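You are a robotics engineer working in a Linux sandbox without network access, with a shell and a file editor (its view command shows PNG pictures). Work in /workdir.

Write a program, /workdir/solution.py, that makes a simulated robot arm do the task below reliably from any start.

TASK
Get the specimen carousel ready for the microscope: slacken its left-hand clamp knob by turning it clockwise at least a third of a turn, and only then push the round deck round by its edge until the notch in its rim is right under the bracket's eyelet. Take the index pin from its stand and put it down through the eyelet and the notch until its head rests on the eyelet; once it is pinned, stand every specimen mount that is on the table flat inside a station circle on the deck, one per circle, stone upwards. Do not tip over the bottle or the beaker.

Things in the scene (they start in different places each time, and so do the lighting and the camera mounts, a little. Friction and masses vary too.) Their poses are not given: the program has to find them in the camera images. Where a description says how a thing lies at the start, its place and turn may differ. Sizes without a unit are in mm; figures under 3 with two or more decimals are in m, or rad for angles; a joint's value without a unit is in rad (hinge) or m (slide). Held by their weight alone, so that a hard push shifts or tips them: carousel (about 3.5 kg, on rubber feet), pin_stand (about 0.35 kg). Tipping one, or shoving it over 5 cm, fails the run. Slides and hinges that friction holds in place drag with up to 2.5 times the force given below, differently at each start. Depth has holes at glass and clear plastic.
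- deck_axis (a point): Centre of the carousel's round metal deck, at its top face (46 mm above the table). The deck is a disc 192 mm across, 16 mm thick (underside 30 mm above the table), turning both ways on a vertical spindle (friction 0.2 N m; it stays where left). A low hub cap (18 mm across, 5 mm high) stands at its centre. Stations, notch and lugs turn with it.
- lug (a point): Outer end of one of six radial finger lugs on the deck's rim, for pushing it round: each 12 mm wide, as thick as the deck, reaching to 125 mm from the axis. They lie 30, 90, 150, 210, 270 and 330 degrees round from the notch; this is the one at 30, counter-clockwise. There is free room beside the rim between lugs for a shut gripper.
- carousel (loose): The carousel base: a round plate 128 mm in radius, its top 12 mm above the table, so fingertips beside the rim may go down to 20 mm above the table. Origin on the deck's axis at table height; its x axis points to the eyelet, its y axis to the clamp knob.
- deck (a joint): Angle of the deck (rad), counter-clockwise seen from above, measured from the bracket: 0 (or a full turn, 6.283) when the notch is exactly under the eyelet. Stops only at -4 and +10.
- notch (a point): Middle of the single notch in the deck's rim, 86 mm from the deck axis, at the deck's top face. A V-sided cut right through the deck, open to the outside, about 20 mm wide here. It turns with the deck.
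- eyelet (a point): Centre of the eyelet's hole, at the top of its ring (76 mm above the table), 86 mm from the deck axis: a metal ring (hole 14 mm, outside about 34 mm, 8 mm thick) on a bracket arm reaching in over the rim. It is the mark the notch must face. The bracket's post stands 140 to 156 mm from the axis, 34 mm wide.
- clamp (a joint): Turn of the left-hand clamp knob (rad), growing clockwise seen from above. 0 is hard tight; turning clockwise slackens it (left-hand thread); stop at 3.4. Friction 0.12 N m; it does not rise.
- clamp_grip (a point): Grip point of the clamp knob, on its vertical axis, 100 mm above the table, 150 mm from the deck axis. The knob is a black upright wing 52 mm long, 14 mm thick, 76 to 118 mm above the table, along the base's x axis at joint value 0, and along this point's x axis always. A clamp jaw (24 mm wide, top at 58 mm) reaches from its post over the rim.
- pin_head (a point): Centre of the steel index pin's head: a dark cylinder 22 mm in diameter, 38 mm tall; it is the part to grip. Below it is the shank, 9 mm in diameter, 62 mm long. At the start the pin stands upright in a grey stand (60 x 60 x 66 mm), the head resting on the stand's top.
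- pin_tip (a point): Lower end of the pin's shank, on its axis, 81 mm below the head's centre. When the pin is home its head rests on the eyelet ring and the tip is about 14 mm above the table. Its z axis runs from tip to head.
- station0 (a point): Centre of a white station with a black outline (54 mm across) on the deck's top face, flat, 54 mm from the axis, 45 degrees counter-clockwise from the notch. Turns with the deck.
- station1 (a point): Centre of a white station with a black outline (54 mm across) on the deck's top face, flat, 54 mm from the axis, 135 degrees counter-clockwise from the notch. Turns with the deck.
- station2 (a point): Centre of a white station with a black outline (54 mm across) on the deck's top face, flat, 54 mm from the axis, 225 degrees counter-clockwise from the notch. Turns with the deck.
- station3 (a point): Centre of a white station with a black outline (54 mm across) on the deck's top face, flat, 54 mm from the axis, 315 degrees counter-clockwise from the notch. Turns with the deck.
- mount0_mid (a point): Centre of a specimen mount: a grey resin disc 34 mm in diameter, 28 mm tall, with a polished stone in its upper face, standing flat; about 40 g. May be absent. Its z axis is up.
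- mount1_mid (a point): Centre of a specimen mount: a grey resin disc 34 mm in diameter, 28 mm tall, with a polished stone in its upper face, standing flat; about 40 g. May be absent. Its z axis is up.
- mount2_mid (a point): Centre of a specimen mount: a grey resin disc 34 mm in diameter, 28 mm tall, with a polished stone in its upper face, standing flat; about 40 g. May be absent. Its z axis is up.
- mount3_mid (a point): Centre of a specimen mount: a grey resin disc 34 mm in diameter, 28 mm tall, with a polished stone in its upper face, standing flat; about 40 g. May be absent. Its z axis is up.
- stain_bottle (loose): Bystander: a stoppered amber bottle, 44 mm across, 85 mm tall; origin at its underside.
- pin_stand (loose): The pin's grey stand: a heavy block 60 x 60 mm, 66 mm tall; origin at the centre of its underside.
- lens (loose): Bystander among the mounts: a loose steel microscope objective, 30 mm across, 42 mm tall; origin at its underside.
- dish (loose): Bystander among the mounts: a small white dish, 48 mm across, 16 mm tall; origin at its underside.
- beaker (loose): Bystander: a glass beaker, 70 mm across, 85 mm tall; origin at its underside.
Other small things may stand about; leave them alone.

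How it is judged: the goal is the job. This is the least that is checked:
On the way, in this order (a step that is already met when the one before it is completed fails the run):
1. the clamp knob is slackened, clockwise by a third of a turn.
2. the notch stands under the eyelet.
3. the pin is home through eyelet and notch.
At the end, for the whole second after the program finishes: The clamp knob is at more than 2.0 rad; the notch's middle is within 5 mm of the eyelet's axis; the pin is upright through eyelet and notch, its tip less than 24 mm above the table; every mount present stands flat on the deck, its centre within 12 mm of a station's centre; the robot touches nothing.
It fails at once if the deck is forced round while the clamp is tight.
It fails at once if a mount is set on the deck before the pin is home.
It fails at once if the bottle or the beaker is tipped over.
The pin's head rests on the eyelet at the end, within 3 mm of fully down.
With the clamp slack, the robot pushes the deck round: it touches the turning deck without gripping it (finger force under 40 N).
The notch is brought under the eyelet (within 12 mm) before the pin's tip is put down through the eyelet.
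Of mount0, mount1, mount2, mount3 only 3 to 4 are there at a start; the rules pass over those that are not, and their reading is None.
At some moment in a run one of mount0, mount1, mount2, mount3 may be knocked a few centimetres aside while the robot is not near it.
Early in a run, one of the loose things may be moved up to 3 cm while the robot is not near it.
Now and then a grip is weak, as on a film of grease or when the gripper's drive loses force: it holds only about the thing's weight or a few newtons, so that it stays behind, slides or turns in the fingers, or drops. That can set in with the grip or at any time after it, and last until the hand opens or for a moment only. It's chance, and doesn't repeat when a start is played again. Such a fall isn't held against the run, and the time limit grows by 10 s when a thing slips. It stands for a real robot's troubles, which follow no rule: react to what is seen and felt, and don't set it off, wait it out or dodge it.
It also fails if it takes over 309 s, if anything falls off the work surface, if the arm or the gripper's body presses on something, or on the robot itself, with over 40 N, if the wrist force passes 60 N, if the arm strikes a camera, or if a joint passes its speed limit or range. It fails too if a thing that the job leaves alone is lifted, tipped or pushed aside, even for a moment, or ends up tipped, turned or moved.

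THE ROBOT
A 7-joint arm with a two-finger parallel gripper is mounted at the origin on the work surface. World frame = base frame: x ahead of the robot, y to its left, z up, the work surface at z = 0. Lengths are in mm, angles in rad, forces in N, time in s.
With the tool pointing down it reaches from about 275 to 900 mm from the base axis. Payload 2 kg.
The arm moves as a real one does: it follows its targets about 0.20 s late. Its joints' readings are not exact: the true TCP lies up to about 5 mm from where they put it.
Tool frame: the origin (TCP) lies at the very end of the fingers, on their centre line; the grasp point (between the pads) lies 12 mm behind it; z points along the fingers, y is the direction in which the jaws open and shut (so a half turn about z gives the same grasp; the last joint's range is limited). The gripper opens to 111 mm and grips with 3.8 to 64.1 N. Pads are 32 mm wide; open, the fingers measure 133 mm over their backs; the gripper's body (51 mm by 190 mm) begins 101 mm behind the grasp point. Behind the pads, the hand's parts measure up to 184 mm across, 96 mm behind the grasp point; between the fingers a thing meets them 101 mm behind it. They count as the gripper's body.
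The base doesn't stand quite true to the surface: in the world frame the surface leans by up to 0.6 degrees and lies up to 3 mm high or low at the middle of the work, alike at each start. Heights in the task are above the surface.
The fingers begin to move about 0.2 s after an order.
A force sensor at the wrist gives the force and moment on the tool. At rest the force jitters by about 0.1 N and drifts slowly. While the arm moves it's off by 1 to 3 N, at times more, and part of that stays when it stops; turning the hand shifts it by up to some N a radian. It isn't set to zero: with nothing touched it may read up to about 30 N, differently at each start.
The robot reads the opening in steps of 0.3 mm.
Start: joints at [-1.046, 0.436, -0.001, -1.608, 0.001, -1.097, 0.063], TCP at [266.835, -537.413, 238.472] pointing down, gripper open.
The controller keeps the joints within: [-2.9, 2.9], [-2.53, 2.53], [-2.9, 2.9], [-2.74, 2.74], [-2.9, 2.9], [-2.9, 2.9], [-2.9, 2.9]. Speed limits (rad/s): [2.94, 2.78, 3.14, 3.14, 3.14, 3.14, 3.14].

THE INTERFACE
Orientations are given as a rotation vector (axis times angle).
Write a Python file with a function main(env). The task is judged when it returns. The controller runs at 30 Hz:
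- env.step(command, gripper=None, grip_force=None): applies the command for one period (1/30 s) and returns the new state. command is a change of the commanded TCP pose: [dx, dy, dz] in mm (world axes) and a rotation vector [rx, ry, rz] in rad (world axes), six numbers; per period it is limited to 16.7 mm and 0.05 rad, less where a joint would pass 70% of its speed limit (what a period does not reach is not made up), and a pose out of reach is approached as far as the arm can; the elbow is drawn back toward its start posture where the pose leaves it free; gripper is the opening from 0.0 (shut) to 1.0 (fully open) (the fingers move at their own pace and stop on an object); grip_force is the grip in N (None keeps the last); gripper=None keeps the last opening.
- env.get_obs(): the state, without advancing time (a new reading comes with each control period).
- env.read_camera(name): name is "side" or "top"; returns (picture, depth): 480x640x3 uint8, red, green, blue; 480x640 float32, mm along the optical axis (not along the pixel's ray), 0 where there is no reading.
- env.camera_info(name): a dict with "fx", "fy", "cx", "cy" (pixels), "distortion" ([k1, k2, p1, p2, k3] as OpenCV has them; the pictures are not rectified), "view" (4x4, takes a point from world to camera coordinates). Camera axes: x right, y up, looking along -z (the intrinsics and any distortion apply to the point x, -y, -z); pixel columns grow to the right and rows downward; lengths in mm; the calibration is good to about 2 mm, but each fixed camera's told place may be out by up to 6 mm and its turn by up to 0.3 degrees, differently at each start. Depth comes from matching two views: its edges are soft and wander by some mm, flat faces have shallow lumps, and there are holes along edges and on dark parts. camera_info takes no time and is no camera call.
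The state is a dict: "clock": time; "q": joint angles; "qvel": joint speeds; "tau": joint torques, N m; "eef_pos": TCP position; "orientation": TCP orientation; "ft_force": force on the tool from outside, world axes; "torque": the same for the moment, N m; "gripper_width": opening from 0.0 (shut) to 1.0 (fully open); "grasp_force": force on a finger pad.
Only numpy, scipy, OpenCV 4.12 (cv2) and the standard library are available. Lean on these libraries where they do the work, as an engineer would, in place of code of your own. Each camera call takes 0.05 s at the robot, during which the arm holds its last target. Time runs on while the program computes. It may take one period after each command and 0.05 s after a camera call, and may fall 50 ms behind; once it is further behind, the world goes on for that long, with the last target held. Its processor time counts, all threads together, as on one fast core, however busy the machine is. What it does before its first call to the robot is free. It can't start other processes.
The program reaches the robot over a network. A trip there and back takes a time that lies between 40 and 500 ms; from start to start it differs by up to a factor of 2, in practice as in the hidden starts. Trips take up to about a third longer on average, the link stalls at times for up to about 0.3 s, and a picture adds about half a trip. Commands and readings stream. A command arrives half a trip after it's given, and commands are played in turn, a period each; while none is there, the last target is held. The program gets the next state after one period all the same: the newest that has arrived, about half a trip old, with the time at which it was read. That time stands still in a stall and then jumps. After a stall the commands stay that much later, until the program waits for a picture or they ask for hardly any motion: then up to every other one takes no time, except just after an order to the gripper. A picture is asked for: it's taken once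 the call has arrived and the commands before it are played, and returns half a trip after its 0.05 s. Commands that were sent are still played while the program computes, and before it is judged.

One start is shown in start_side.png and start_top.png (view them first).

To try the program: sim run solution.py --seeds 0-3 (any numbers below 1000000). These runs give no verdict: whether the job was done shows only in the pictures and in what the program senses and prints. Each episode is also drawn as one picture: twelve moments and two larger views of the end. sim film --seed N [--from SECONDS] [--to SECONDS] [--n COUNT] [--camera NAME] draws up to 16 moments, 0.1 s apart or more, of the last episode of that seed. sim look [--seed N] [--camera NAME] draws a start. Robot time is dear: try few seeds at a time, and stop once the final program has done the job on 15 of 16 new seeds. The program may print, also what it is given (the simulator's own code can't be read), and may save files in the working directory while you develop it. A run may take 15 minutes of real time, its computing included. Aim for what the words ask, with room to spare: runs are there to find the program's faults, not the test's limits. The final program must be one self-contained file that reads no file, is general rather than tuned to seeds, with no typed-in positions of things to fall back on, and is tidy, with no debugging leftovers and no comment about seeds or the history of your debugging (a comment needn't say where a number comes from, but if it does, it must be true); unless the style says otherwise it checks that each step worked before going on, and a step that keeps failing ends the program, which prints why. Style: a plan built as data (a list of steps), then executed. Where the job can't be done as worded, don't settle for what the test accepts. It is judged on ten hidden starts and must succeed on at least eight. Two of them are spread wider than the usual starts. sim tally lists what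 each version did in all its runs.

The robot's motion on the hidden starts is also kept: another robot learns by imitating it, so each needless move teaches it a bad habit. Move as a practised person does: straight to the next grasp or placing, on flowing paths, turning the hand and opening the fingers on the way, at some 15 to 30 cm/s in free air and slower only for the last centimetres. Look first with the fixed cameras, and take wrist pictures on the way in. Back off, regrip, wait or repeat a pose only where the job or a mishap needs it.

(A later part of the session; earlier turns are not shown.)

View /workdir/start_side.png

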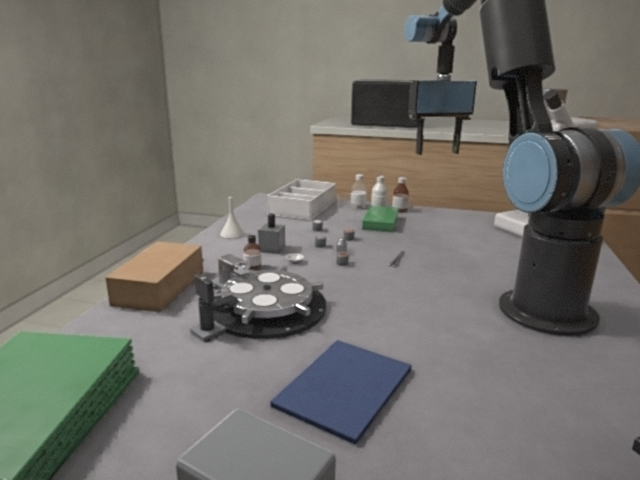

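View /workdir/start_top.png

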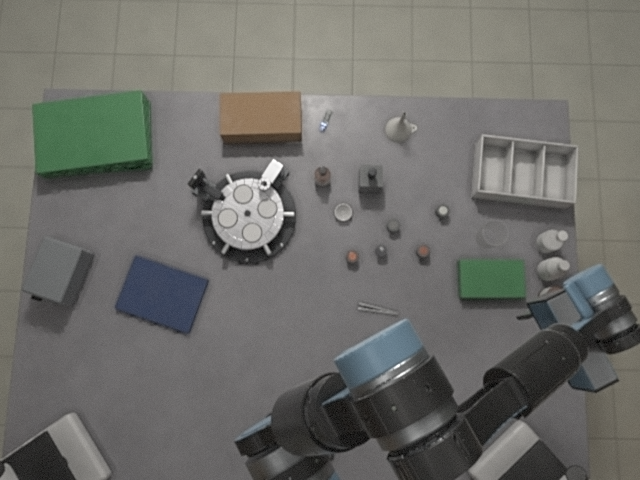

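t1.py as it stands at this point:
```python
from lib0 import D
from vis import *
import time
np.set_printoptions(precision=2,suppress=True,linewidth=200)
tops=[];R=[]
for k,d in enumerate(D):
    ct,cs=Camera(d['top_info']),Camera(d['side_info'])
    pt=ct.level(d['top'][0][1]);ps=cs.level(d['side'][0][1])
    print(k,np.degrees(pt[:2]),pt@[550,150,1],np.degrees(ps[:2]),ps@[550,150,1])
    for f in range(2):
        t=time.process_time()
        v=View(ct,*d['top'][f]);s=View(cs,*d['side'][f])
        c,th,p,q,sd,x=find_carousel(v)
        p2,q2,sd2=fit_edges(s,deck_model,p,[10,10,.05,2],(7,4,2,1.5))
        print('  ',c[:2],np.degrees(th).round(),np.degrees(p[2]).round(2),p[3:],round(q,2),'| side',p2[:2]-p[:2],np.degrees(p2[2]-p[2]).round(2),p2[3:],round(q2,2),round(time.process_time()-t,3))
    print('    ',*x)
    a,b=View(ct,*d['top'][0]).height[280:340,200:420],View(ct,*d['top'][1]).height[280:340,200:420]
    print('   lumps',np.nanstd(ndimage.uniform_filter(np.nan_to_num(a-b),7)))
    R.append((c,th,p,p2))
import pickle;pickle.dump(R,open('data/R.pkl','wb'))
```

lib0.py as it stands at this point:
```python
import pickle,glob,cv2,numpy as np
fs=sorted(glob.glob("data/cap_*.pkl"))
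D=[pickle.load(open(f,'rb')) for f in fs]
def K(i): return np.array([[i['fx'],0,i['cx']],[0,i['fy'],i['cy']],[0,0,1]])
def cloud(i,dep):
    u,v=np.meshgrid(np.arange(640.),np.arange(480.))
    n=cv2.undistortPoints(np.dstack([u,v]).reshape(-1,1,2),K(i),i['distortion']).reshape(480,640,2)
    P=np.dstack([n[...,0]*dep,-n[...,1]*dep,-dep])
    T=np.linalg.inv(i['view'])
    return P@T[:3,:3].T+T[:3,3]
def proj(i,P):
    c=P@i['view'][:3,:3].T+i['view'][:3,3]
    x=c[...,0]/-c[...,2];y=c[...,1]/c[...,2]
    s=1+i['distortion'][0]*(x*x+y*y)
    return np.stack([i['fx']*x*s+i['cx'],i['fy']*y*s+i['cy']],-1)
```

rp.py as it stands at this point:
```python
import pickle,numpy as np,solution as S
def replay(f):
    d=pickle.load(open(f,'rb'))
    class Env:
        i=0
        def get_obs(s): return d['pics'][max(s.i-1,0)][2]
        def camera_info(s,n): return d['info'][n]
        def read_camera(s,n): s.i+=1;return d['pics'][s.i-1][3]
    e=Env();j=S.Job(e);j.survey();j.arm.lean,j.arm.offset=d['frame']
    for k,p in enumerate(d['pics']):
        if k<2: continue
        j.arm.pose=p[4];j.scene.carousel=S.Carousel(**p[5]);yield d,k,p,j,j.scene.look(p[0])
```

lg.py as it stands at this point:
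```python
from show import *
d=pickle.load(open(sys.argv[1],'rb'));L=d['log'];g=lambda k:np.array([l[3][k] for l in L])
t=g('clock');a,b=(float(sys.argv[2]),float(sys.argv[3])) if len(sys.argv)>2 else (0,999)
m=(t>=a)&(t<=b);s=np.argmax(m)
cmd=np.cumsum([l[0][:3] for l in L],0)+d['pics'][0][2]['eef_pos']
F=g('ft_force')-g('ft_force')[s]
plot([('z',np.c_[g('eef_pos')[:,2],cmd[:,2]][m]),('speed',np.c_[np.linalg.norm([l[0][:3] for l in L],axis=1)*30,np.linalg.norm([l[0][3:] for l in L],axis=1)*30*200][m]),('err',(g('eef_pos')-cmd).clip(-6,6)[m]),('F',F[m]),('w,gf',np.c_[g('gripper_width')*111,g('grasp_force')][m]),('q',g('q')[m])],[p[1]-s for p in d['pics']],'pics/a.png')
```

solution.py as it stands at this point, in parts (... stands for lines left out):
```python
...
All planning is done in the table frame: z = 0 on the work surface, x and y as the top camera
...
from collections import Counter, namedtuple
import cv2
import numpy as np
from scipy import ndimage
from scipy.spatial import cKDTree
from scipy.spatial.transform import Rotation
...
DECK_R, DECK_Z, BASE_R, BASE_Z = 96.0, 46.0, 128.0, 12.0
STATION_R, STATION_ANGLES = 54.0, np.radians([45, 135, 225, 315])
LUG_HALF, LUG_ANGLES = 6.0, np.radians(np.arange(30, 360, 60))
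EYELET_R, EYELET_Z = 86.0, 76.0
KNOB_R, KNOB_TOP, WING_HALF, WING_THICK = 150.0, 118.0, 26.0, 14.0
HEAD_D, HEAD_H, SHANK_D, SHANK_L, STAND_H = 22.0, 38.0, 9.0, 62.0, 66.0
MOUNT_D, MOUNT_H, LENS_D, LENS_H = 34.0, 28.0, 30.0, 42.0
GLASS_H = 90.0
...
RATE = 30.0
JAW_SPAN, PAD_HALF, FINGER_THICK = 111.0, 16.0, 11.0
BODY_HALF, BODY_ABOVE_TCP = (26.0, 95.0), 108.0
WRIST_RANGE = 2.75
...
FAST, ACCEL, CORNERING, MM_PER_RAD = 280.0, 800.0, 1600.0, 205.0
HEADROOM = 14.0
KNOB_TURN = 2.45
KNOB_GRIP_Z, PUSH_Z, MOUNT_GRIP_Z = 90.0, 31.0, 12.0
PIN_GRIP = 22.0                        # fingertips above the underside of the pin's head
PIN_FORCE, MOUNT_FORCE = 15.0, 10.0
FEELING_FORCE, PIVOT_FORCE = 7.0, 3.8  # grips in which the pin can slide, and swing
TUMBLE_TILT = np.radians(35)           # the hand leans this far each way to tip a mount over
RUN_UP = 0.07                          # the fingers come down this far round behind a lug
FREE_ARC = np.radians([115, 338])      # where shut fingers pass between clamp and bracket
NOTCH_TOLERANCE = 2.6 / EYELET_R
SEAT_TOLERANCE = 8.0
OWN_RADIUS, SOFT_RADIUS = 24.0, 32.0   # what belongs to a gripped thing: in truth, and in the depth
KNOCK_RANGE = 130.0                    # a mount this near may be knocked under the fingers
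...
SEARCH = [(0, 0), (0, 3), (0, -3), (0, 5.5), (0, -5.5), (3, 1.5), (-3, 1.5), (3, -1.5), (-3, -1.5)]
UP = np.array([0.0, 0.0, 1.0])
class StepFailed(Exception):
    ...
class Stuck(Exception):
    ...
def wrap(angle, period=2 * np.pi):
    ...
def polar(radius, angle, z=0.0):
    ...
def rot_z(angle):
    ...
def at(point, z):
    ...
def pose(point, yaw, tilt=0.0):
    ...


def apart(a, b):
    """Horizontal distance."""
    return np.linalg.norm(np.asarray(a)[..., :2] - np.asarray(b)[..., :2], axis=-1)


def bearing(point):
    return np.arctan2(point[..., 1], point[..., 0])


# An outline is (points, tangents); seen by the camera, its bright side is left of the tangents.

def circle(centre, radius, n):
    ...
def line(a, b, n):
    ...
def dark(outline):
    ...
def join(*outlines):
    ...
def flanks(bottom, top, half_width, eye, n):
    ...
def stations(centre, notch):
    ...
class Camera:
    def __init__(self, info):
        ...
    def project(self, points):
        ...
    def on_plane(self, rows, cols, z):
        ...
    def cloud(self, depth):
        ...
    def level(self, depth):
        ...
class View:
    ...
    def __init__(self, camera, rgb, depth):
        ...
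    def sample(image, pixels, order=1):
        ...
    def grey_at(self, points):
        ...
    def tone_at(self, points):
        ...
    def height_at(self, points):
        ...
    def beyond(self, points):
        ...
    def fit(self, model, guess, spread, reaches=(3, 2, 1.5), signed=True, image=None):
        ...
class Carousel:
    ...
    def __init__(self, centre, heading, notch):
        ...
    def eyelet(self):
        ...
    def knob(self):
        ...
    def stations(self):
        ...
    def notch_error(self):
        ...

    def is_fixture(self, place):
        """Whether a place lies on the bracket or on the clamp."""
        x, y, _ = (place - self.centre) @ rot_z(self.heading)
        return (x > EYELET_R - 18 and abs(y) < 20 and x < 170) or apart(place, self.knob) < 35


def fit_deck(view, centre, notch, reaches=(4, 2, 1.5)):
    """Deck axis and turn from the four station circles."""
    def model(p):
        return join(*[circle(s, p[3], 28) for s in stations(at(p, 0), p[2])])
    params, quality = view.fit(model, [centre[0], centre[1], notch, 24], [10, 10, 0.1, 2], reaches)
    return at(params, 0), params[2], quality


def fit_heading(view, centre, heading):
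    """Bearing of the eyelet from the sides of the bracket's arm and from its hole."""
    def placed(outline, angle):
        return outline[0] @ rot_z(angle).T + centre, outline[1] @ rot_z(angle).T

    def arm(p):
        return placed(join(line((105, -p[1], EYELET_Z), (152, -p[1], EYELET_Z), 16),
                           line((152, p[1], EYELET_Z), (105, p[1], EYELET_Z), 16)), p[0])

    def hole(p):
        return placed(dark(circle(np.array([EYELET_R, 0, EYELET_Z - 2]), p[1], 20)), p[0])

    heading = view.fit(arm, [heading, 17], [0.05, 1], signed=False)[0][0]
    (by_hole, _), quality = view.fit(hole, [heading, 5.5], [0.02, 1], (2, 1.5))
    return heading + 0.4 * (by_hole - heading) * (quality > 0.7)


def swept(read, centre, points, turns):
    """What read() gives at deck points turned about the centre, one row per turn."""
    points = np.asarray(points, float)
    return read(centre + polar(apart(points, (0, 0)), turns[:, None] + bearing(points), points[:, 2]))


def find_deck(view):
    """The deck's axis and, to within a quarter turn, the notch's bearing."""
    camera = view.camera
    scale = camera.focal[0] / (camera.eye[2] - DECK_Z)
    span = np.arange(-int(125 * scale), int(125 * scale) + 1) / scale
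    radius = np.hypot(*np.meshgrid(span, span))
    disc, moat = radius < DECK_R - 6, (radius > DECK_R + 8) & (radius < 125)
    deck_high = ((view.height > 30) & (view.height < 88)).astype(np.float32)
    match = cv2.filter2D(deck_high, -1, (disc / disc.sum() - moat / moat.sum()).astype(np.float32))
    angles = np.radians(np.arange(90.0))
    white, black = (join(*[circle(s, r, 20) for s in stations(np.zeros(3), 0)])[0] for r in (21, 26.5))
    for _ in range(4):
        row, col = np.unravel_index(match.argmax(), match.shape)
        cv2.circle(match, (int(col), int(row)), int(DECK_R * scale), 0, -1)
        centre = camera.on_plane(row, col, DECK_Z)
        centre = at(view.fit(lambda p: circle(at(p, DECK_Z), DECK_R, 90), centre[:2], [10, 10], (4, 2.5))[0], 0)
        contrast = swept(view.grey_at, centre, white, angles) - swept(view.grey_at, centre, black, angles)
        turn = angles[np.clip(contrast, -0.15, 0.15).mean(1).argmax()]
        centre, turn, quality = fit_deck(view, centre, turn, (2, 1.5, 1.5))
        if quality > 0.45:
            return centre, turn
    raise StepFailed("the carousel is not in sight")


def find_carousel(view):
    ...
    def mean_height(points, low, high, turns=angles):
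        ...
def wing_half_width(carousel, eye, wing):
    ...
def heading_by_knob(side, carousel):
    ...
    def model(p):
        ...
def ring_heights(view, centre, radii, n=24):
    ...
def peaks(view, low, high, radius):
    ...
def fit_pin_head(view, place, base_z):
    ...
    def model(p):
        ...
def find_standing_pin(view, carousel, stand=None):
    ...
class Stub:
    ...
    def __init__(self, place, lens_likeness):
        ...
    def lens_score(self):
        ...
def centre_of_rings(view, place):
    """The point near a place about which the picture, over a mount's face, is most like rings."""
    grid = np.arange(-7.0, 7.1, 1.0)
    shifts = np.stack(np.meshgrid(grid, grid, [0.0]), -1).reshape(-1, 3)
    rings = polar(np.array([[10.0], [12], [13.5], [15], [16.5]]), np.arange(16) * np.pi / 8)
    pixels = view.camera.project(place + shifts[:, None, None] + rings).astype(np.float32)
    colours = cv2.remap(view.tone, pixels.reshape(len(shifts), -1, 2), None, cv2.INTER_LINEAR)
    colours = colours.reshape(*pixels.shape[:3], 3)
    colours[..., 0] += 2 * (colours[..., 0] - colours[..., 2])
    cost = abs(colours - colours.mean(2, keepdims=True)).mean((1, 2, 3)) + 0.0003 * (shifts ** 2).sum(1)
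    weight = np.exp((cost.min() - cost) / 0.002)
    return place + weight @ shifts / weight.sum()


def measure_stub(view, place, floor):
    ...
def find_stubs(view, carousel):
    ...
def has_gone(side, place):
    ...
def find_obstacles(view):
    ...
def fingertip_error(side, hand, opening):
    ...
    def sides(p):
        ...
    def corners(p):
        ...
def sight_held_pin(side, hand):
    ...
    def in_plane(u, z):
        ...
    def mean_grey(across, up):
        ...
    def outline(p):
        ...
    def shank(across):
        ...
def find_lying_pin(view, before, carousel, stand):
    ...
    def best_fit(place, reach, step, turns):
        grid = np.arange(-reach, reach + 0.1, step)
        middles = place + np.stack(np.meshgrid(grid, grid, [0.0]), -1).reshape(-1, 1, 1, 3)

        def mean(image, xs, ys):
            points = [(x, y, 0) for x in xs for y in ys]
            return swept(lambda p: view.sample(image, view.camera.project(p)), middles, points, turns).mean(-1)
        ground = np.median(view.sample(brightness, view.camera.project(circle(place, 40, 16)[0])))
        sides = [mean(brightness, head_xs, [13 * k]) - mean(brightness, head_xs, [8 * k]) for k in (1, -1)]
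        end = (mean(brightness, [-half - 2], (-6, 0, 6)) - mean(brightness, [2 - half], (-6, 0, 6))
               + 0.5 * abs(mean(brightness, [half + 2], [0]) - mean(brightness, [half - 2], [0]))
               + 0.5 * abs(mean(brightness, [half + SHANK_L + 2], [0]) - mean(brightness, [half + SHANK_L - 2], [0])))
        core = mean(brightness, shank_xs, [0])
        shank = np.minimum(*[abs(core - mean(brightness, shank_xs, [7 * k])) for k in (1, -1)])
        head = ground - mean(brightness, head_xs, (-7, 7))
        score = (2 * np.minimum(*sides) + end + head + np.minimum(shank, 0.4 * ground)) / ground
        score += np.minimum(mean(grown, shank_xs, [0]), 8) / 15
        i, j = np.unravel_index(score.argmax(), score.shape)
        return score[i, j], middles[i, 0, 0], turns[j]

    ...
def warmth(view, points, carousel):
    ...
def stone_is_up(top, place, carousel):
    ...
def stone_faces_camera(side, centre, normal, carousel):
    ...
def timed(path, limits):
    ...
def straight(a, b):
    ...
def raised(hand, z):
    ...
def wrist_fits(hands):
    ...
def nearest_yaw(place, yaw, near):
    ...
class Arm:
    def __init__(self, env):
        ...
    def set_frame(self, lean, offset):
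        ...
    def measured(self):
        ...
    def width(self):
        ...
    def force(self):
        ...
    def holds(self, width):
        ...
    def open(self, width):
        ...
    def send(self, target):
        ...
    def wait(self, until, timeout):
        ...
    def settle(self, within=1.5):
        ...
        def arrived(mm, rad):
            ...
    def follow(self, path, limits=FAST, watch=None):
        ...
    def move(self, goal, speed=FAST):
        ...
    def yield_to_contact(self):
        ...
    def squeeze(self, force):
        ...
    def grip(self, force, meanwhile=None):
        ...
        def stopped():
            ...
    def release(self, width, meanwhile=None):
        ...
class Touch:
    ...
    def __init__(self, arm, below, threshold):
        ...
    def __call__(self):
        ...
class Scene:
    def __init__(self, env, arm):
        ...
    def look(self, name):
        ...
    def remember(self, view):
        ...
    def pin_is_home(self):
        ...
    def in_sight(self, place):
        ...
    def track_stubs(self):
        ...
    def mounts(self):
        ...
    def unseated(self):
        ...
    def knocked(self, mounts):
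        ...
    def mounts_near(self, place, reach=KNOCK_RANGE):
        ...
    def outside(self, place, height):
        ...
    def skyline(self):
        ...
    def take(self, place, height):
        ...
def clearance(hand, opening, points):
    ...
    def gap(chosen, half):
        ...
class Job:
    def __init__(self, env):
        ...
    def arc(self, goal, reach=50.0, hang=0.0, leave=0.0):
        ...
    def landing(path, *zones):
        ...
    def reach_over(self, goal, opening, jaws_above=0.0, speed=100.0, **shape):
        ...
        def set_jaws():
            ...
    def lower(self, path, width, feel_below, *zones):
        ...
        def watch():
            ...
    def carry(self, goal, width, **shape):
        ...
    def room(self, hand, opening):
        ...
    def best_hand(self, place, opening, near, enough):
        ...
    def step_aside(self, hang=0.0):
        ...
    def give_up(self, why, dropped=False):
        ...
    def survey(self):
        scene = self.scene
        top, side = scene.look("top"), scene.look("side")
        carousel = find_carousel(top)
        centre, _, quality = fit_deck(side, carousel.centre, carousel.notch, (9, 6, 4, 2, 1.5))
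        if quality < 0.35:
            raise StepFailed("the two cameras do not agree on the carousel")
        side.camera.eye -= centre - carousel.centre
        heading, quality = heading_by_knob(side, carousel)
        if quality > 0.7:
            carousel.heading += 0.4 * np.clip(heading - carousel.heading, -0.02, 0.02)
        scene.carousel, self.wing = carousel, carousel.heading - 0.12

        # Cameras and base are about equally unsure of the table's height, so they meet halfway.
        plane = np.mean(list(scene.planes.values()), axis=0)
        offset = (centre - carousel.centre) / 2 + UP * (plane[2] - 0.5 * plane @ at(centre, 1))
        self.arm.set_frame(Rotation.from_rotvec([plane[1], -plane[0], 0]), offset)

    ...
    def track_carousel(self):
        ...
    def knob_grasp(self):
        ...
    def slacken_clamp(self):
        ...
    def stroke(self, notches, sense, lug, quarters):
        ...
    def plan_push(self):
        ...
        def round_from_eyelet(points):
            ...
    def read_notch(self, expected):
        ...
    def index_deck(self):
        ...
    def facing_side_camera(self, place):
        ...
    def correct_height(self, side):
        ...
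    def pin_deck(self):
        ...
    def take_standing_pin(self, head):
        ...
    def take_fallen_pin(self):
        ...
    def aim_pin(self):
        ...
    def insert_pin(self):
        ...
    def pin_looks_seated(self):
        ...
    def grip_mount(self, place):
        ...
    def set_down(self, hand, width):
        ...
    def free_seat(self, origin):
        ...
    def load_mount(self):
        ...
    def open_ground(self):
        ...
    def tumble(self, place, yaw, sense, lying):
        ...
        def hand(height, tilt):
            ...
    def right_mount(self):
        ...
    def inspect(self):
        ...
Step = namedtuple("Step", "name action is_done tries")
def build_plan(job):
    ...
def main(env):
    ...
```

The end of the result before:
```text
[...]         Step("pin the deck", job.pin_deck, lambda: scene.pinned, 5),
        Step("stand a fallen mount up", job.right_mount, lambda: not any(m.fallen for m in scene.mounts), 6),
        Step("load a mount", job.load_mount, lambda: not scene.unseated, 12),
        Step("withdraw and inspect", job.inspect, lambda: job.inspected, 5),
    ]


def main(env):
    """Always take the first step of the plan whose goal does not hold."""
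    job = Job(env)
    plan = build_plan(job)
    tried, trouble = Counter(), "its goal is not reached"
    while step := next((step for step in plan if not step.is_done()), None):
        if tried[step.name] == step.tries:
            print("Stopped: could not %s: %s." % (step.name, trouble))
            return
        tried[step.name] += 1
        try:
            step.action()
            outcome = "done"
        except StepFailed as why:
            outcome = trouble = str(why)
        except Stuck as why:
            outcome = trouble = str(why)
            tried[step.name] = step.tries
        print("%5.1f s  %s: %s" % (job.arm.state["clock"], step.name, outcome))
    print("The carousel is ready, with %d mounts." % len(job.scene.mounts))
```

```bash
cd /workdir && cat > t1.py <<'E'
import pickle,numpy as np,solution as S,cv2,traceback
ims=[]
for f in ['data/r_218509366.pkl','data/r_218606949.pkl']:
    d=pickle.load(open(f,'rb'))
    V={}
    for p in d['pics'][:2]:
        c=S.Camera(d['info'][p[0]]);pl=c.level(p[3][1]);V[p[0]]=S.View(c,*p[3]);print(p[0],pl)
    ims.append(np.hstack([V['top'].rgb,V['side'].rgb])[...,::-1])
    try:
        c=S.find_carousel(V['top']);print(c.__dict__)
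        print(S.fit_deck(V['side'],c.centre,c.notch,(9,6,4,2,1.5)))
    except Exception as e: print(repr(e))
cv2.imwrite('pics/a.png',np.vstack(ims))
E
python t1.py
```

View /workdir/pics/a.png

```text
top [-6.45253992e-03  1.57821020e-03  5.59092944e+00]
side [-8.54345600e-03 -2.35957915e-03  8.05131414e+00]
{'centre': array([537.44402354, 104.64848486,   0.        ]), 'heading': np.float64(-0.4977672274100358), 'notch': np.float64(2.002454261666566)}
(array([537.80764855, 102.99068748,   0.        ]), np.float64(2.1317085275350602), np.float64(0.07142857142857142))
top [-9.98635688e-03  1.68505507e-03  1.11653712e+01]
side [-1.14312515e-02 -7.61357864e-04  5.13349219e+00]
{'centre': array([528.76297059, 183.85629305,   0.        ]), 'heading': np.float64(-0.09227449646457168), 'notch': np.float64(3.3571969073967463)}
(array([533.35209343, 166.61038903,   0.        ]), np.float64(3.3300844551532234), np.float64(0.2767857142857143))
```

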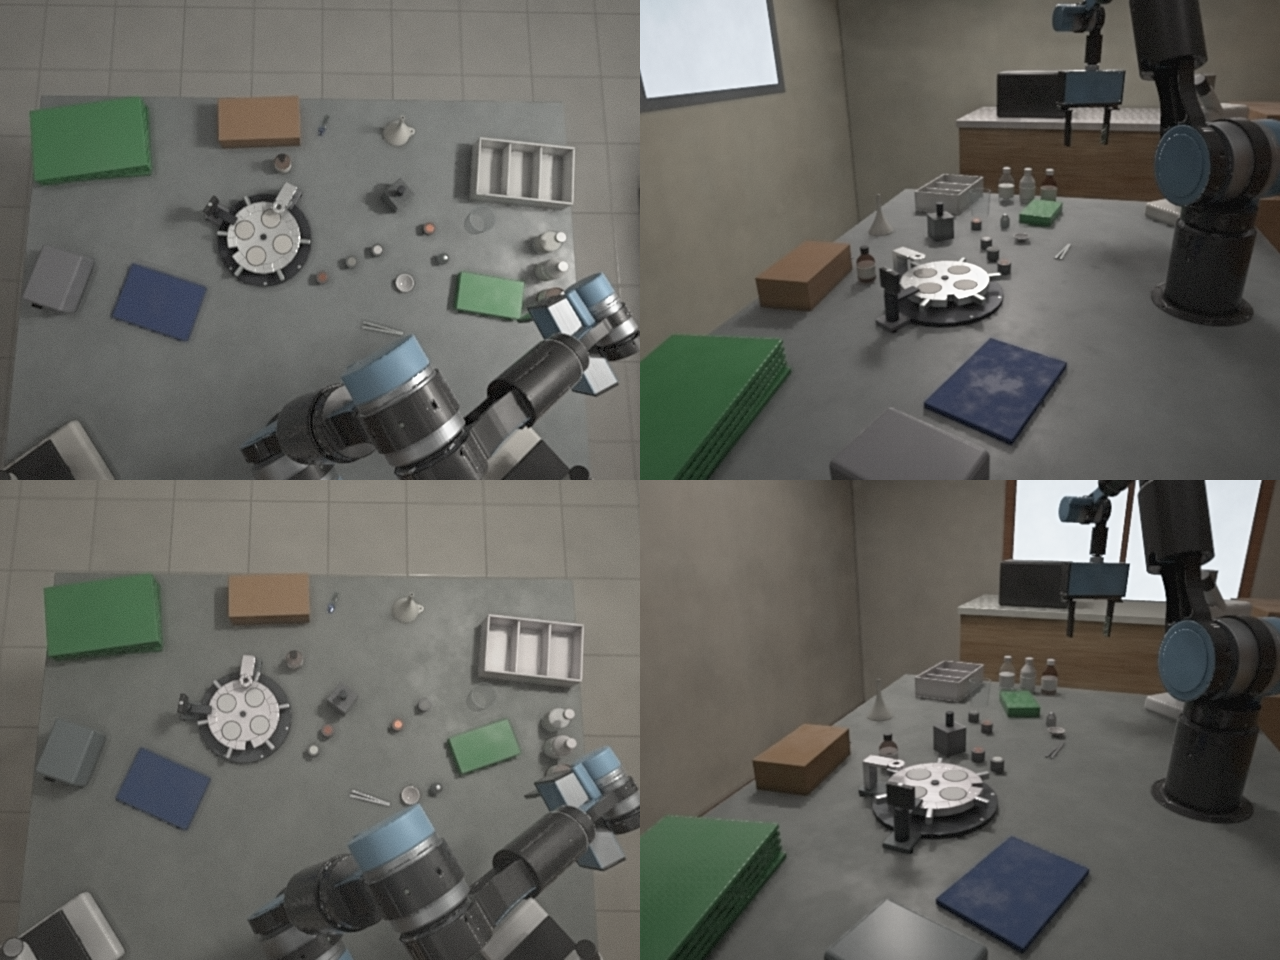

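```bash
cd /workdir && cat > allstarts.py <<'E'
import pickle,glob,numpy as np,solution as S
from lib0 import D
def starts():
    out=[]
    seen=[]
    for f in sorted(glob.glob('data/r_*.pkl')):
        d=pickle.load(open(f,'rb'))
        key=np.round(np.array(d['info']['top']['view']),3).tobytes()
        if key in seen: continue
        seen.append(key)
        out.append((f,d['info'],{p[0]:p[3] for p in d['pics'][:2]}))
    for i,d in enumerate(D):
        print(d.keys()) if i==0 else 0
    return out
if __name__=='__main__':
    o=starts();print(len(o),[x[0] for x in o]); print({k:type(v) for k,v in D[0].items()}); print(type(D[0]['top']),len(D[0]['top']),[type(x) for x in D[0]['top']])
E
python allstarts.py
```

```text
dict_keys(['top_info', 'top', 'side_info', 'side', 'obs'])
15 ['data/r_216364680.pkl', 'data/r_216369253.pkl', 'data/r_216371465.pkl', 'data/r_216596100.pkl', 'data/r_216936705.pkl', 'data/r_216978740.pkl', 'data/r_217012486.pkl', 'data/r_218509366.pkl', 'data/r_218594583.pkl', 'data/r_218606949.pkl', 'data/r_218618961.pkl', 'data/r_218636035.pkl', 'data/r_218645192.pkl', 'data/r_218730179.pkl', 'data/r_218750153.pkl']
{'top_info': <class 'dict'>, 'top': <class 'list'>, 'side_info': <class 'dict'>, 'side': <class 'list'>, 'obs': <class 'dict'>}
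<class 'list'> 4 [<class 'tuple'>, <class 'tuple'>, <class 'tuple'>, <class 'tuple'>]
```

```bash
cd /workdir && cat > allstarts.py <<'E'
import pickle,glob,numpy as np,solution as S
from lib0 import D
def starts():
    out=[];seen=[]
    for f in sorted(glob.glob('data/r_*.pkl')):
        d=pickle.load(open(f,'rb'))
        key=np.round(np.array(d['info']['top']['view']),3).tobytes()
        if key in seen: continue
        seen.append(key)
        out.append((f,d['info'],{p[0]:p[3] for p in d['pics'][:2]}))
    for i,d in enumerate(D):
        out.append(('D%d'%i,{n:d[n+'_info'] for n in('top','side')},{n:d[n][0] for n in('top','side')}))
    return out
def views(info,pics):
    V={}
    for n in('top','side'):
        c=S.Camera(info[n]);c.level(pics[n][1]);V[n]=S.View(c,*pics[n])
    return V['top'],V['side']
E
cat > t1.py <<'E'
from allstarts import *
import cv2
ims=[]
for f,info,pics in starts():
    top,side=views(info,pics);c=S.find_carousel(top)
    u,v=side.camera.project(S.at(c.centre,46)).astype(int)
    r=S.fit_deck(side,c.centre,c.notch,(9,6,4,2,1.5));print(f,(r[0]-c.centre).round(1),round(r[1]-c.notch,3),round(r[2],2), round(S.fit_deck(top,c.centre,c.notch)[2],2))
    ims.append(cv2.resize(side.rgb[v-32:v+32,u-60:u+60,::-1],None,fx=3.5,fy=3.5,interpolation=cv2.INTER_CUBIC))
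ims+=[ims[0]*0]*(-len(ims)%4)
cv2.imwrite('pics/a.png',np.vstack([np.hstack(ims[i:i+4]) for i in range(0,len(ims),4)]))
E
python t1.py
```

View /workdir/pics/a.png

```text
data/r_216364680.pkl [ 1.9 -2.5  0. ] 0.005 0.86 0.99
data/r_216369253.pkl [6.2 0.3 0. ] 0.006 0.98 0.99
data/r_216371465.pkl [2.8 3.2 0. ] 0.001 0.77 0.98
data/r_216596100.pkl [ 1.9 -0.7  0. ] 0.002 0.99 1.0
data/r_216936705.pkl [0.9 6.5 0. ] -0.005 0.78 1.0
data/r_216978740.pkl [ 4.  -2.3  0. ] 0.004 0.89 0.92
data/r_217012486.pkl [-2.7 -3.2  0. ] 0.001 0.82 1.0
data/r_218509366.pkl [ 0.4 -1.7  0. ] 0.129 0.07 0.96
data/r_218594583.pkl [0.4 2.7 0. ] 0.005 0.88 1.0
data/r_218606949.pkl [  4.6 -17.2   0. ] -0.027 0.28 1.0
data/r_218618961.pkl [14.7 -6.5  0. ] 0.001 0.98 1.0
data/r_218636035.pkl [ 7.3 -8.9  0. ] 0.001 0.79 0.97
data/r_218645192.pkl [-6.7 -6.5  0. ] 0.0 0.97 1.0
data/r_218730179.pkl [7.3 2.5 0. ] 0.008 0.86 1.0
data/r_218750153.pkl [ 7.7 -9.   0. ] 0.0 0.86 1.0
D0 [  5.8 -14.1   0. ] 0.0 0.75 0.98
D1 [-5.4 -6.   0. ] 0.002 0.99 1.0
D2 [2.5 3.8 0. ] 0.001 0.76 0.97
D3 [ 1.9 -2.3  0. ] 0.005 0.84 0.99
D4 [ 1.9 -0.7  0. ] 0.002 0.99 1.0
D5 [6.2 0.3 0. ] 0.006 0.98 0.99
D6 [ 4.1 -2.3  0. ] 0.002 0.88 0.91
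D7 [0.9 6.5 0. ] -0.005 0.78 1.0
```

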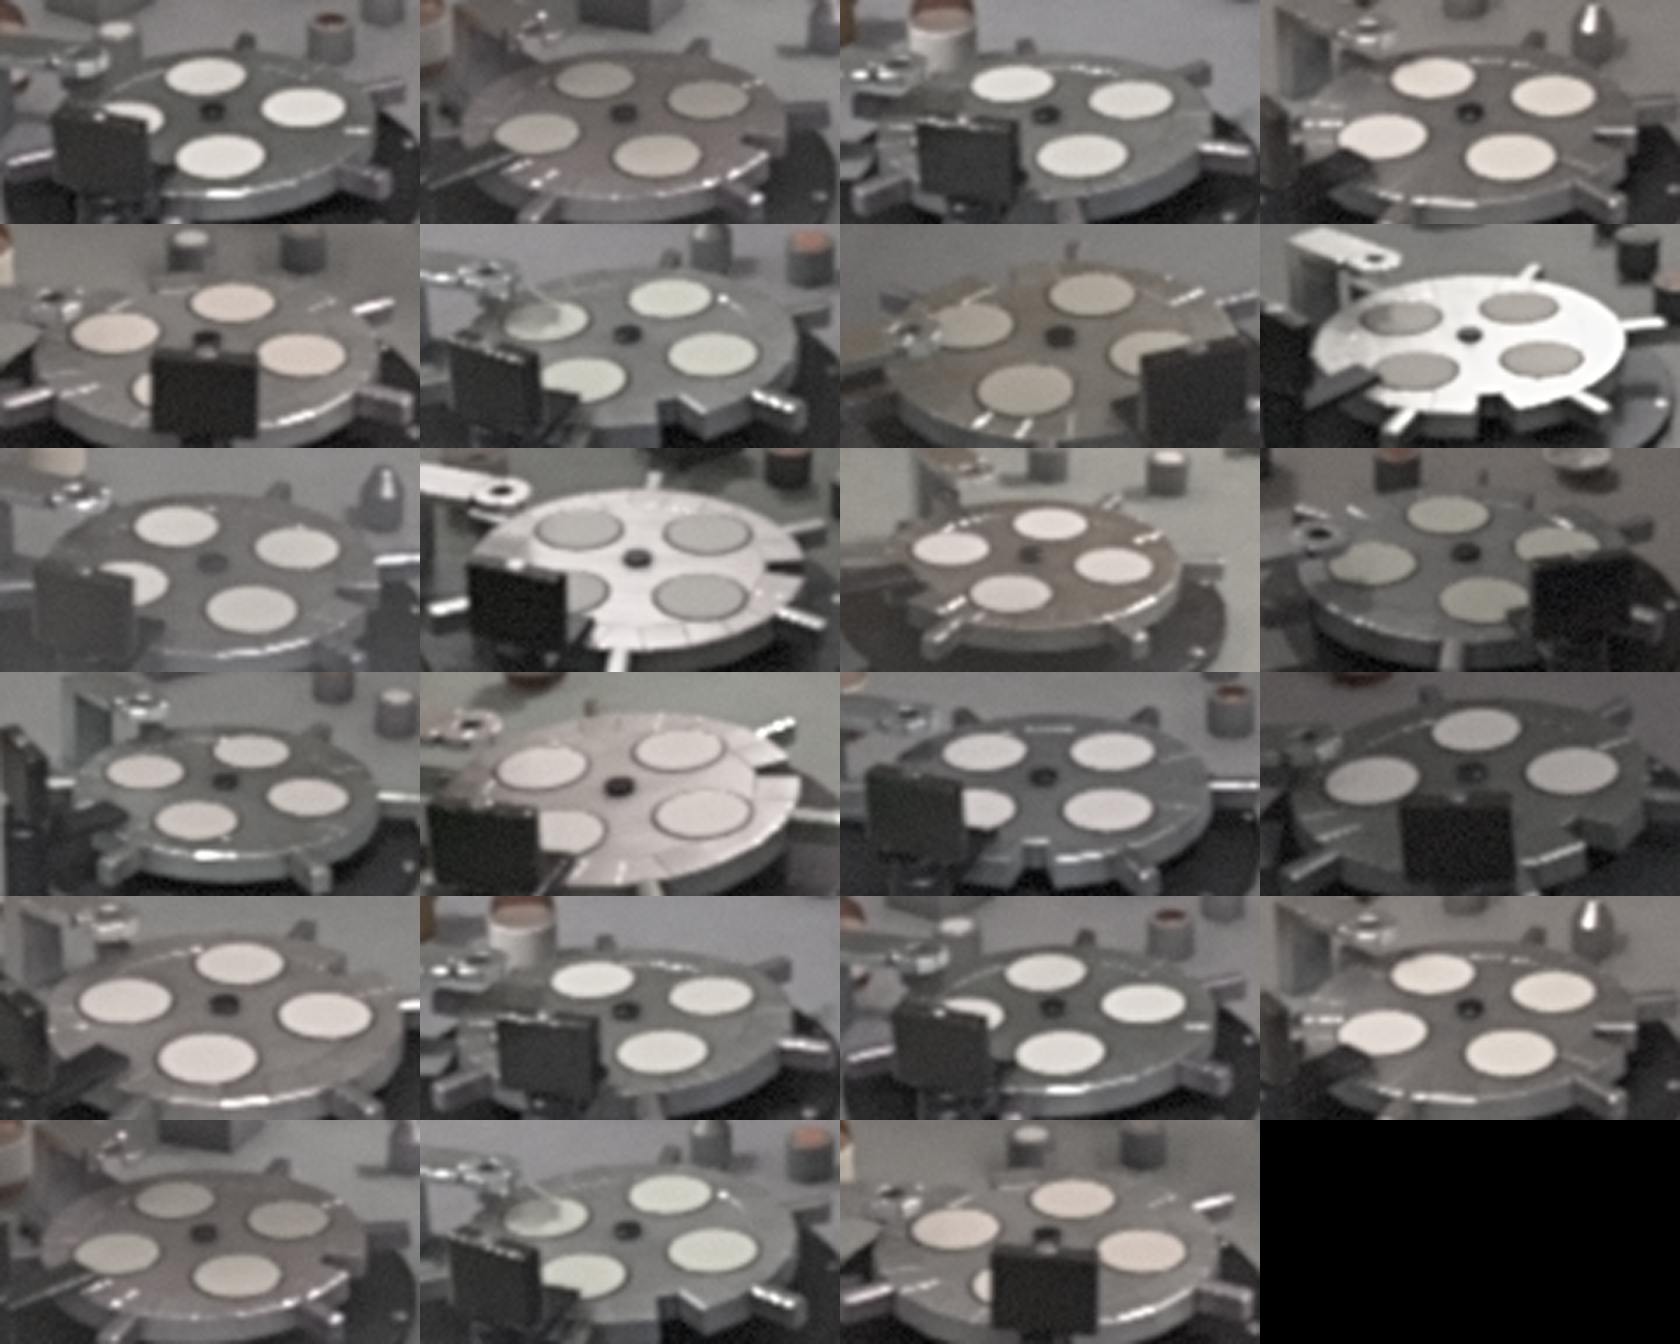

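```bash
cd /workdir && cat > ed.py <<'E'
src=open('/workdir/solution.py').read()
def rep(a,b,n=1):
    global src
    assert src.count(a)==n,(src.count(a),a)
    src=src.replace(a,b)
def cut(a,b,new):
    global src
    assert src.count(a)==1,(src.count(a),a)
    i=src.index(a);j=src.index(b,i)
    src=src[:i]+new+src[j:]
def save(): open('/workdir/solution.py','w').write(src)
E
cp solution.py sol_v13.py
cat > p.py <<'E'
from ed import *
import ed
cut('def fit_deck(','def fit_heading(','''def fit_deck(view, centre, notch, reaches=(4, 2, 1.5)):
    """Deck axis and turn from the stations' black outlines; if the deck glares, from their outer edges."""
    def inner(p):
        return join(*[circle(s, p[3], 28) for s in stations(at(p, 0), p[2])])

    def outer(p):
        return dark(inner(p + [0, 0, 0, 4]))
    fits = []
    for model in (inner, outer):
        fits.append(view.fit(model, [centre[0], centre[1], notch, 24], [10, 10, 0.1, 2], reaches))
        if fits[-1][1] > 0.8:
            break
    params, quality = max(fits, key=lambda fit: fit[1])
    return at(params, 0), params[2], quality


''')
rep('''def find_deck(view):''','''def outline_contrast(view, centre, turns):
    """How clearly the stations' outlines show, for a deck about a centre at each of some turns."""
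    white, black, metal = (swept(view.grey_at, centre, join(*[circle(s, r, 16) for s in stations(np.zeros(3), 0)])[0],
                                 turns) for r in (20, 26, 32))
    return (np.clip(white - black, -0.15, 0.15) + np.clip(metal - black, -0.15, 0.15)).mean(-1)


def find_deck(view):''')
rep('''    white, black = (join(*[circle(s, r, 20) for s in stations(np.zeros(3), 0)])[0] for r in (21, 26.5))
''','')
rep('''        contrast = swept(view.grey_at, centre, white, angles) - swept(view.grey_at, centre, black, angles)
        turn = angles[np.clip(contrast, -0.15, 0.15).mean(1).argmax()]
''','''        turn = angles[outline_contrast(view, centre, angles).argmax()]
''')
rep('''        centre, _, quality = fit_deck(side, carousel.centre, carousel.notch, (9, 6, 4, 2, 1.5))
''','''        centres = carousel.centre + square_grid(28, 2)
        contrast = outline_contrast(side, centres[:, None, None], np.array([carousel.notch]))
        centre, _, quality = fit_deck(side, centres[contrast.argmax()], carousel.notch, (2.5, 1.5, 1.5))
''')
rep('''def bearing(point):''','''def square_grid(reach, step):
    """Level shifts out to `reach` each way."""
    ticks = np.arange(-reach, reach + step / 2, step)
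    return np.stack(np.meshgrid(ticks, ticks, [0.0]), -1).reshape(-1, 3)


def bearing(point):''')
rep('''    grid = np.arange(-7.0, 7.1, 1.0)
    shifts = np.stack(np.meshgrid(grid, grid, [0.0]), -1).reshape(-1, 3)
''','''    shifts = square_grid(7, 1)
''')
rep('''        grid = np.arange(-reach, reach + 0.1, step)
        middles = place + np.stack(np.meshgrid(grid, grid, [0.0]), -1).reshape(-1, 1, 1, 3)
''','''        middles = place + square_grid(reach, step)[:, None, None]
''')
save()
E
python p.py
cat > t1.py <<'E'
from allstarts import *
import cv2,time,sol_v13 as O
for f,info,pics in starts():
    top,side=views(info,pics);c=S.find_carousel(top);o=O.find_carousel(top)
    t=time.time()
    centres=c.centre+S.square_grid(28,2)
    k=S.outline_contrast(side,centres[:,None,None],np.array([c.notch]))
    r=S.fit_deck(side,centres[k.argmax()],c.notch,(2.5,1.5,1.5));t=time.time()-t
    print(f,(centres[k.argmax()]-c.centre)[:2],k.max().round(2),(r[0]-c.centre).round(1),round(r[1]-c.notch,3),round(r[2],2), (c.centre-o.centre).round(1),round(c.notch-o.notch,3),round(t,3))
E
python t1.py
```

```bash
cd /workdir && cat > t2.py <<'E'
from rp import *
import cv2
ims=[]
for d,k,p,j,v in replay('data/r_218750153.pkl'):
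    if p[0]=='top':
        print(k,round(p[2]['clock'],1),p[4].round(),j.scene.pinned,[(*s.place.round().astype(int).tolist(),round(float(np.mean(s.likeness)),1)) for s in j.scene.stubs])
        if any(s.place[1]>250 for s in j.scene.stubs) and len(ims)<2:
            t=j.scene.table
            ims.append(np.hstack([t.rgb[...,::-1],cv2.applyColorMap(np.clip(np.nan_to_num(t.height)*3+30,0,255).astype(np.uint8),cv2.COLORMAP_JET)]))
cv2.imwrite('pics/a.png',np.vstack(ims))
E
python t2.py
```

View /workdir/pics/a.png

```text
data/r_216364680.pkl [  2. -12.] 0.05 [ 1.9 -2.5  0. ] 0.005 0.86 [0. 0. 0.] 0.0 0.043
data/r_216369253.pkl [6. 4.] 0.1 [6.2 0.3 0. ] 0.006 0.98 [0. 0. 0.] 0.0 0.04
data/r_216371465.pkl [-2.  2.] 0.05 [2.8 3.2 0. ] 0.001 0.77 [0. 0. 0.] 0.0 0.052
data/r_216596100.pkl [0. 6.] 0.07 [ 1.9 -0.6  0. ] 0.002 0.99 [0. 0. 0.] 0.0 0.04
data/r_216936705.pkl [ 0. 10.] 0.08 [0.8 6.5 0. ] -0.005 0.78 [0. 0. 0.] 0.0 0.058
data/r_216978740.pkl [2. 2.] 0.08 [ 4.  -2.3  0. ] 0.004 0.89 [0. 0. 0.] 0.0 0.037
data/r_217012486.pkl [-2. -2.] 0.09 [-2.7 -3.2  0. ] 0.001 0.82 [0. 0. 0.] 0.0 0.036
data/r_218509366.pkl [-26.  28.] 0.06 [-25.   27.7   0. ] 0.034 0.26 [-0.  0.  0.] 0.0 0.045
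data/r_218594583.pkl [-2.  6.] 0.05 [0.4 2.8 0. ] 0.005 0.88 [ 0. -0.  0.] 0.0 0.037
data/r_218606949.pkl [ 0. -4.] 0.13 [-0.8 -2.4  0. ] -0.002 0.81 [0. 0. 0.] 0.0 0.044
data/r_218618961.pkl [12.  0.] 0.05 [14.7 -6.5  0. ] 0.001 0.98 [0. 0. 0.] 0.0 0.044
data/r_218636035.pkl [ 6. -4.] 0.09 [ 7.3 -8.9  0. ] 0.001 0.79 [0. 0. 0.] 0.0 0.054
data/r_218645192.pkl [-8.  0.] 0.07 [-6.8 -6.5  0. ] 0.0 0.97 [0. 0. 0.] 0.0 0.038
data/r_218730179.pkl [6. 4.] 0.18 [7.3 2.6 0. ] 0.008 0.86 [0. 0. 0.] 0.0 0.038
data/r_218750153.pkl [ 4. -4.] 0.06 [ 7.7 -9.   0. ] 0.0 0.86 [-0. -0.  0.] 0.0 0.038
D0 [ 4. -8.] 0.05 [  5.8 -14.1   0. ] 0.0 0.75 [0. 0. 0.] -0.0 0.053
D1 [-6. -2.] 0.1 [-5.4 -6.   0. ] 0.002 0.99 [0. 0. 0.] 0.0 0.039
D2 [-2.  4.] 0.05 [2.5 3.8 0. ] 0.001 0.76 [0. 0. 0.] 0.0 0.044
D3 [  2. -12.] 0.05 [ 1.9 -2.3  0. ] 0.005 0.84 [0. 0. 0.] 0.0 0.04
D4 [0. 6.] 0.07 [ 1.9 -0.6  0. ] 0.002 0.99 [0. 0. 0.] 0.0 0.036
D5 [6. 4.] 0.1 [6.2 0.3 0. ] 0.006 0.98 [0. 0. 0.] 0.0 0.04
D6 [2. 2.] 0.08 [ 4.1 -2.3  0. ] 0.002 0.88 [0. 0. 0.] 0.0 0.04
D7 [ 0. 10.] 0.08 [0.8 6.5 0. ] -0.005 0.78 [0. 0. 0.] 0.0 0.049
```

```text
2 5.1 [560. 304.  90.   3.   0.] False [(587, -302, 0, -2.7), (518, -260, 0, -3.4), (498, -130, 0, 1.4), (473, -38, 0, -5.4), (402, -95, 0, -6.2)]
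3 9.1 [571. 305.  90.   0.   0.] False [(587, -302, 0, -3.1), (519, -261, 0, -3.1), (498, -131, 0, 1.1), (473, -38, 0, -5.5), (403, -95, 0, -6.6), (276, 289, 0, -4.9)]
4 14.1 [445.  89.  31.  -1.   0.] False [(587, -302, 0, -3.0), (519, -261, 0, -3.1), (498, -127, 0, 1.5), (473, -39, 0, -5.1), (402, -95, 0, -6.5), (276, 289, 0, -4.9)]
6 21.9 [560. 304. 175.  -0.   0.] False [(587, -302, 0, -3.2), (518, -259, 0, -3.2), (498, -131, 0, 1.2), (473, -38, 0, -5.1), (403, -95, 0, -6.4), (276, 289, 0, -4.9)]
8 31.2 [626. 144.  94.   0.   0.] False [(587, -302, 0, -3.2), (518, -260, 0, -3.1), (498, -130, 0, 1.1), (473, -38, 0, -4.9), (403, -95, 0, -6.1), (276, 289, 0, -4.9)]
10 34.1 [473. -38.  12.   1.   0.] False [(587, -302, 0, -3.1), (518, -260, 0, -3.1), (403, -95, 0, -6.1), (498, -130, 0, 1.1), (473, -38, 0, -4.9), (276, 289, 0, -4.9)]
11 37.1 [585. 189.  60.   1.   0.] False [(587, -302, 0, -3.1), (497, -130, 0, 1.2), (462, -253, 0, -2.6), (403, -95, 0, -6.1), (276, 289, 0, -4.9)]
13 40.6 [403. -95.  12.   1.   0.] False [(587, -302, 0, -3.1), (462, -255, 0, -2.6), (584, 189, 46, -5.3), (497, -130, 0, 1.2), (403, -95, 0, -6.1), (276, 289, 0, -4.9)]
15 44.0 [509. 197.  60.   1.   0.] False [(587, -303, 0, -3.1), (499, -131, 0, 1.3), (461, -252, 0, -2.7), (584, 189, 46, -5.3), (276, 289, 0, -4.9)]
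16 45.7 [560. 304. 175.   1.   0.] False [(587, -302, 0, -3.1), (498, -130, 0, 1.2), (461, -253, 0, -2.5), (584, 189, 46, -5.3), (508, 197, 46, -5.7), (276, 289, 0, -4.9)]
17 46.4 [560. 304. 175.   1.   0.] False [(587, -303, 0, -3.0), (498, -129, 0, 1.2), (461, -253, 0, -2.5), (584, 188, 46, -5.5), (508, 197, 46, -5.6), (276, 289, 0, -4.9)]
18 47.1 [560. 304. 175.   1.   0.] False [(587, -303, 0, -3.0), (498, -130, 0, 1.2), (461, -253, 0, -2.5), (584, 189, 46, -5.5), (508, 197, 46, -5.5), (276, 289, 0, -4.9)]
19 48.1 [560. 304. 175.   1.   0.] False [(587, -302, 0, -3.0), (499, -131, 0, 1.2), (461, -253, 0, -2.6), (584, 189, 46, -5.4), (508, 197, 46, -5.5), (276, 289, 0, -4.9)]
20 48.8 [560. 304. 175.   1.   0.] False [(587, -303, 0, -3.0), (499, -130, 0, 1.2), (461, -253, 0, -2.7), (584, 189, 46, -5.4), (508, 197, 46, -5.4), (276, 289, 0, -4.9)]
21 49.4 [560. 304. 175.   1.   0.] False [(587, -303, 0, -3.1), (499, -131, 0, 1.2), (461, -253, 0, -2.6), (584, 189, 46, -5.5), (508, 197, 46, -5.5), (276, 289, 0, -4.9)]
22 49.7 [560. 304. 175.   1.   0.] False [(587, -303, 0, -3.1), (498, -131, 0, 1.1), (461, -253, 0, -2.6), (584, 189, 46, -5.5), (508, 197, 46, -5.6), (276, 289, 0, -4.9)]
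23 51.5 [560. 304. 175.   1.   0.] False [(587, -302, 0, -3.1), (498, -131, 0, 1.2), (461, -253, 0, -2.6), (584, 189, 46, -5.4), (508, 197, 46, -5.7), (276, 289, 0, -4.9)]
24 53.3 [560. 304. 175.   1.   0.] False [(587, -302, 0, -3.1), (498, -130, 0, 1.1), (461, -253, 0, -2.6), (584, 189, 46, -5.5), (508, 197, 46, -5.8), (276, 289, 0, -4.9)]
25 55.2 [560. 304. 175.   1.   0.] False [(587, -302, 0, -3.1), (499, -131, 0, 1.2), (461, -252, 0, -2.6), (584, 189, 46, -5.5), (508, 197, 46, -5.8), (276, 289, 0, -4.9)]
26 57.0 [560. 304. 175.   1.   0.] False [(587, -302, 0, -3.1), (498, -131, 0, 1.2), (461, -253, 0, -2.6), (584, 189, 46, -5.5), (508, 197, 46, -5.8), (276, 289, 0, -4.9)]
```

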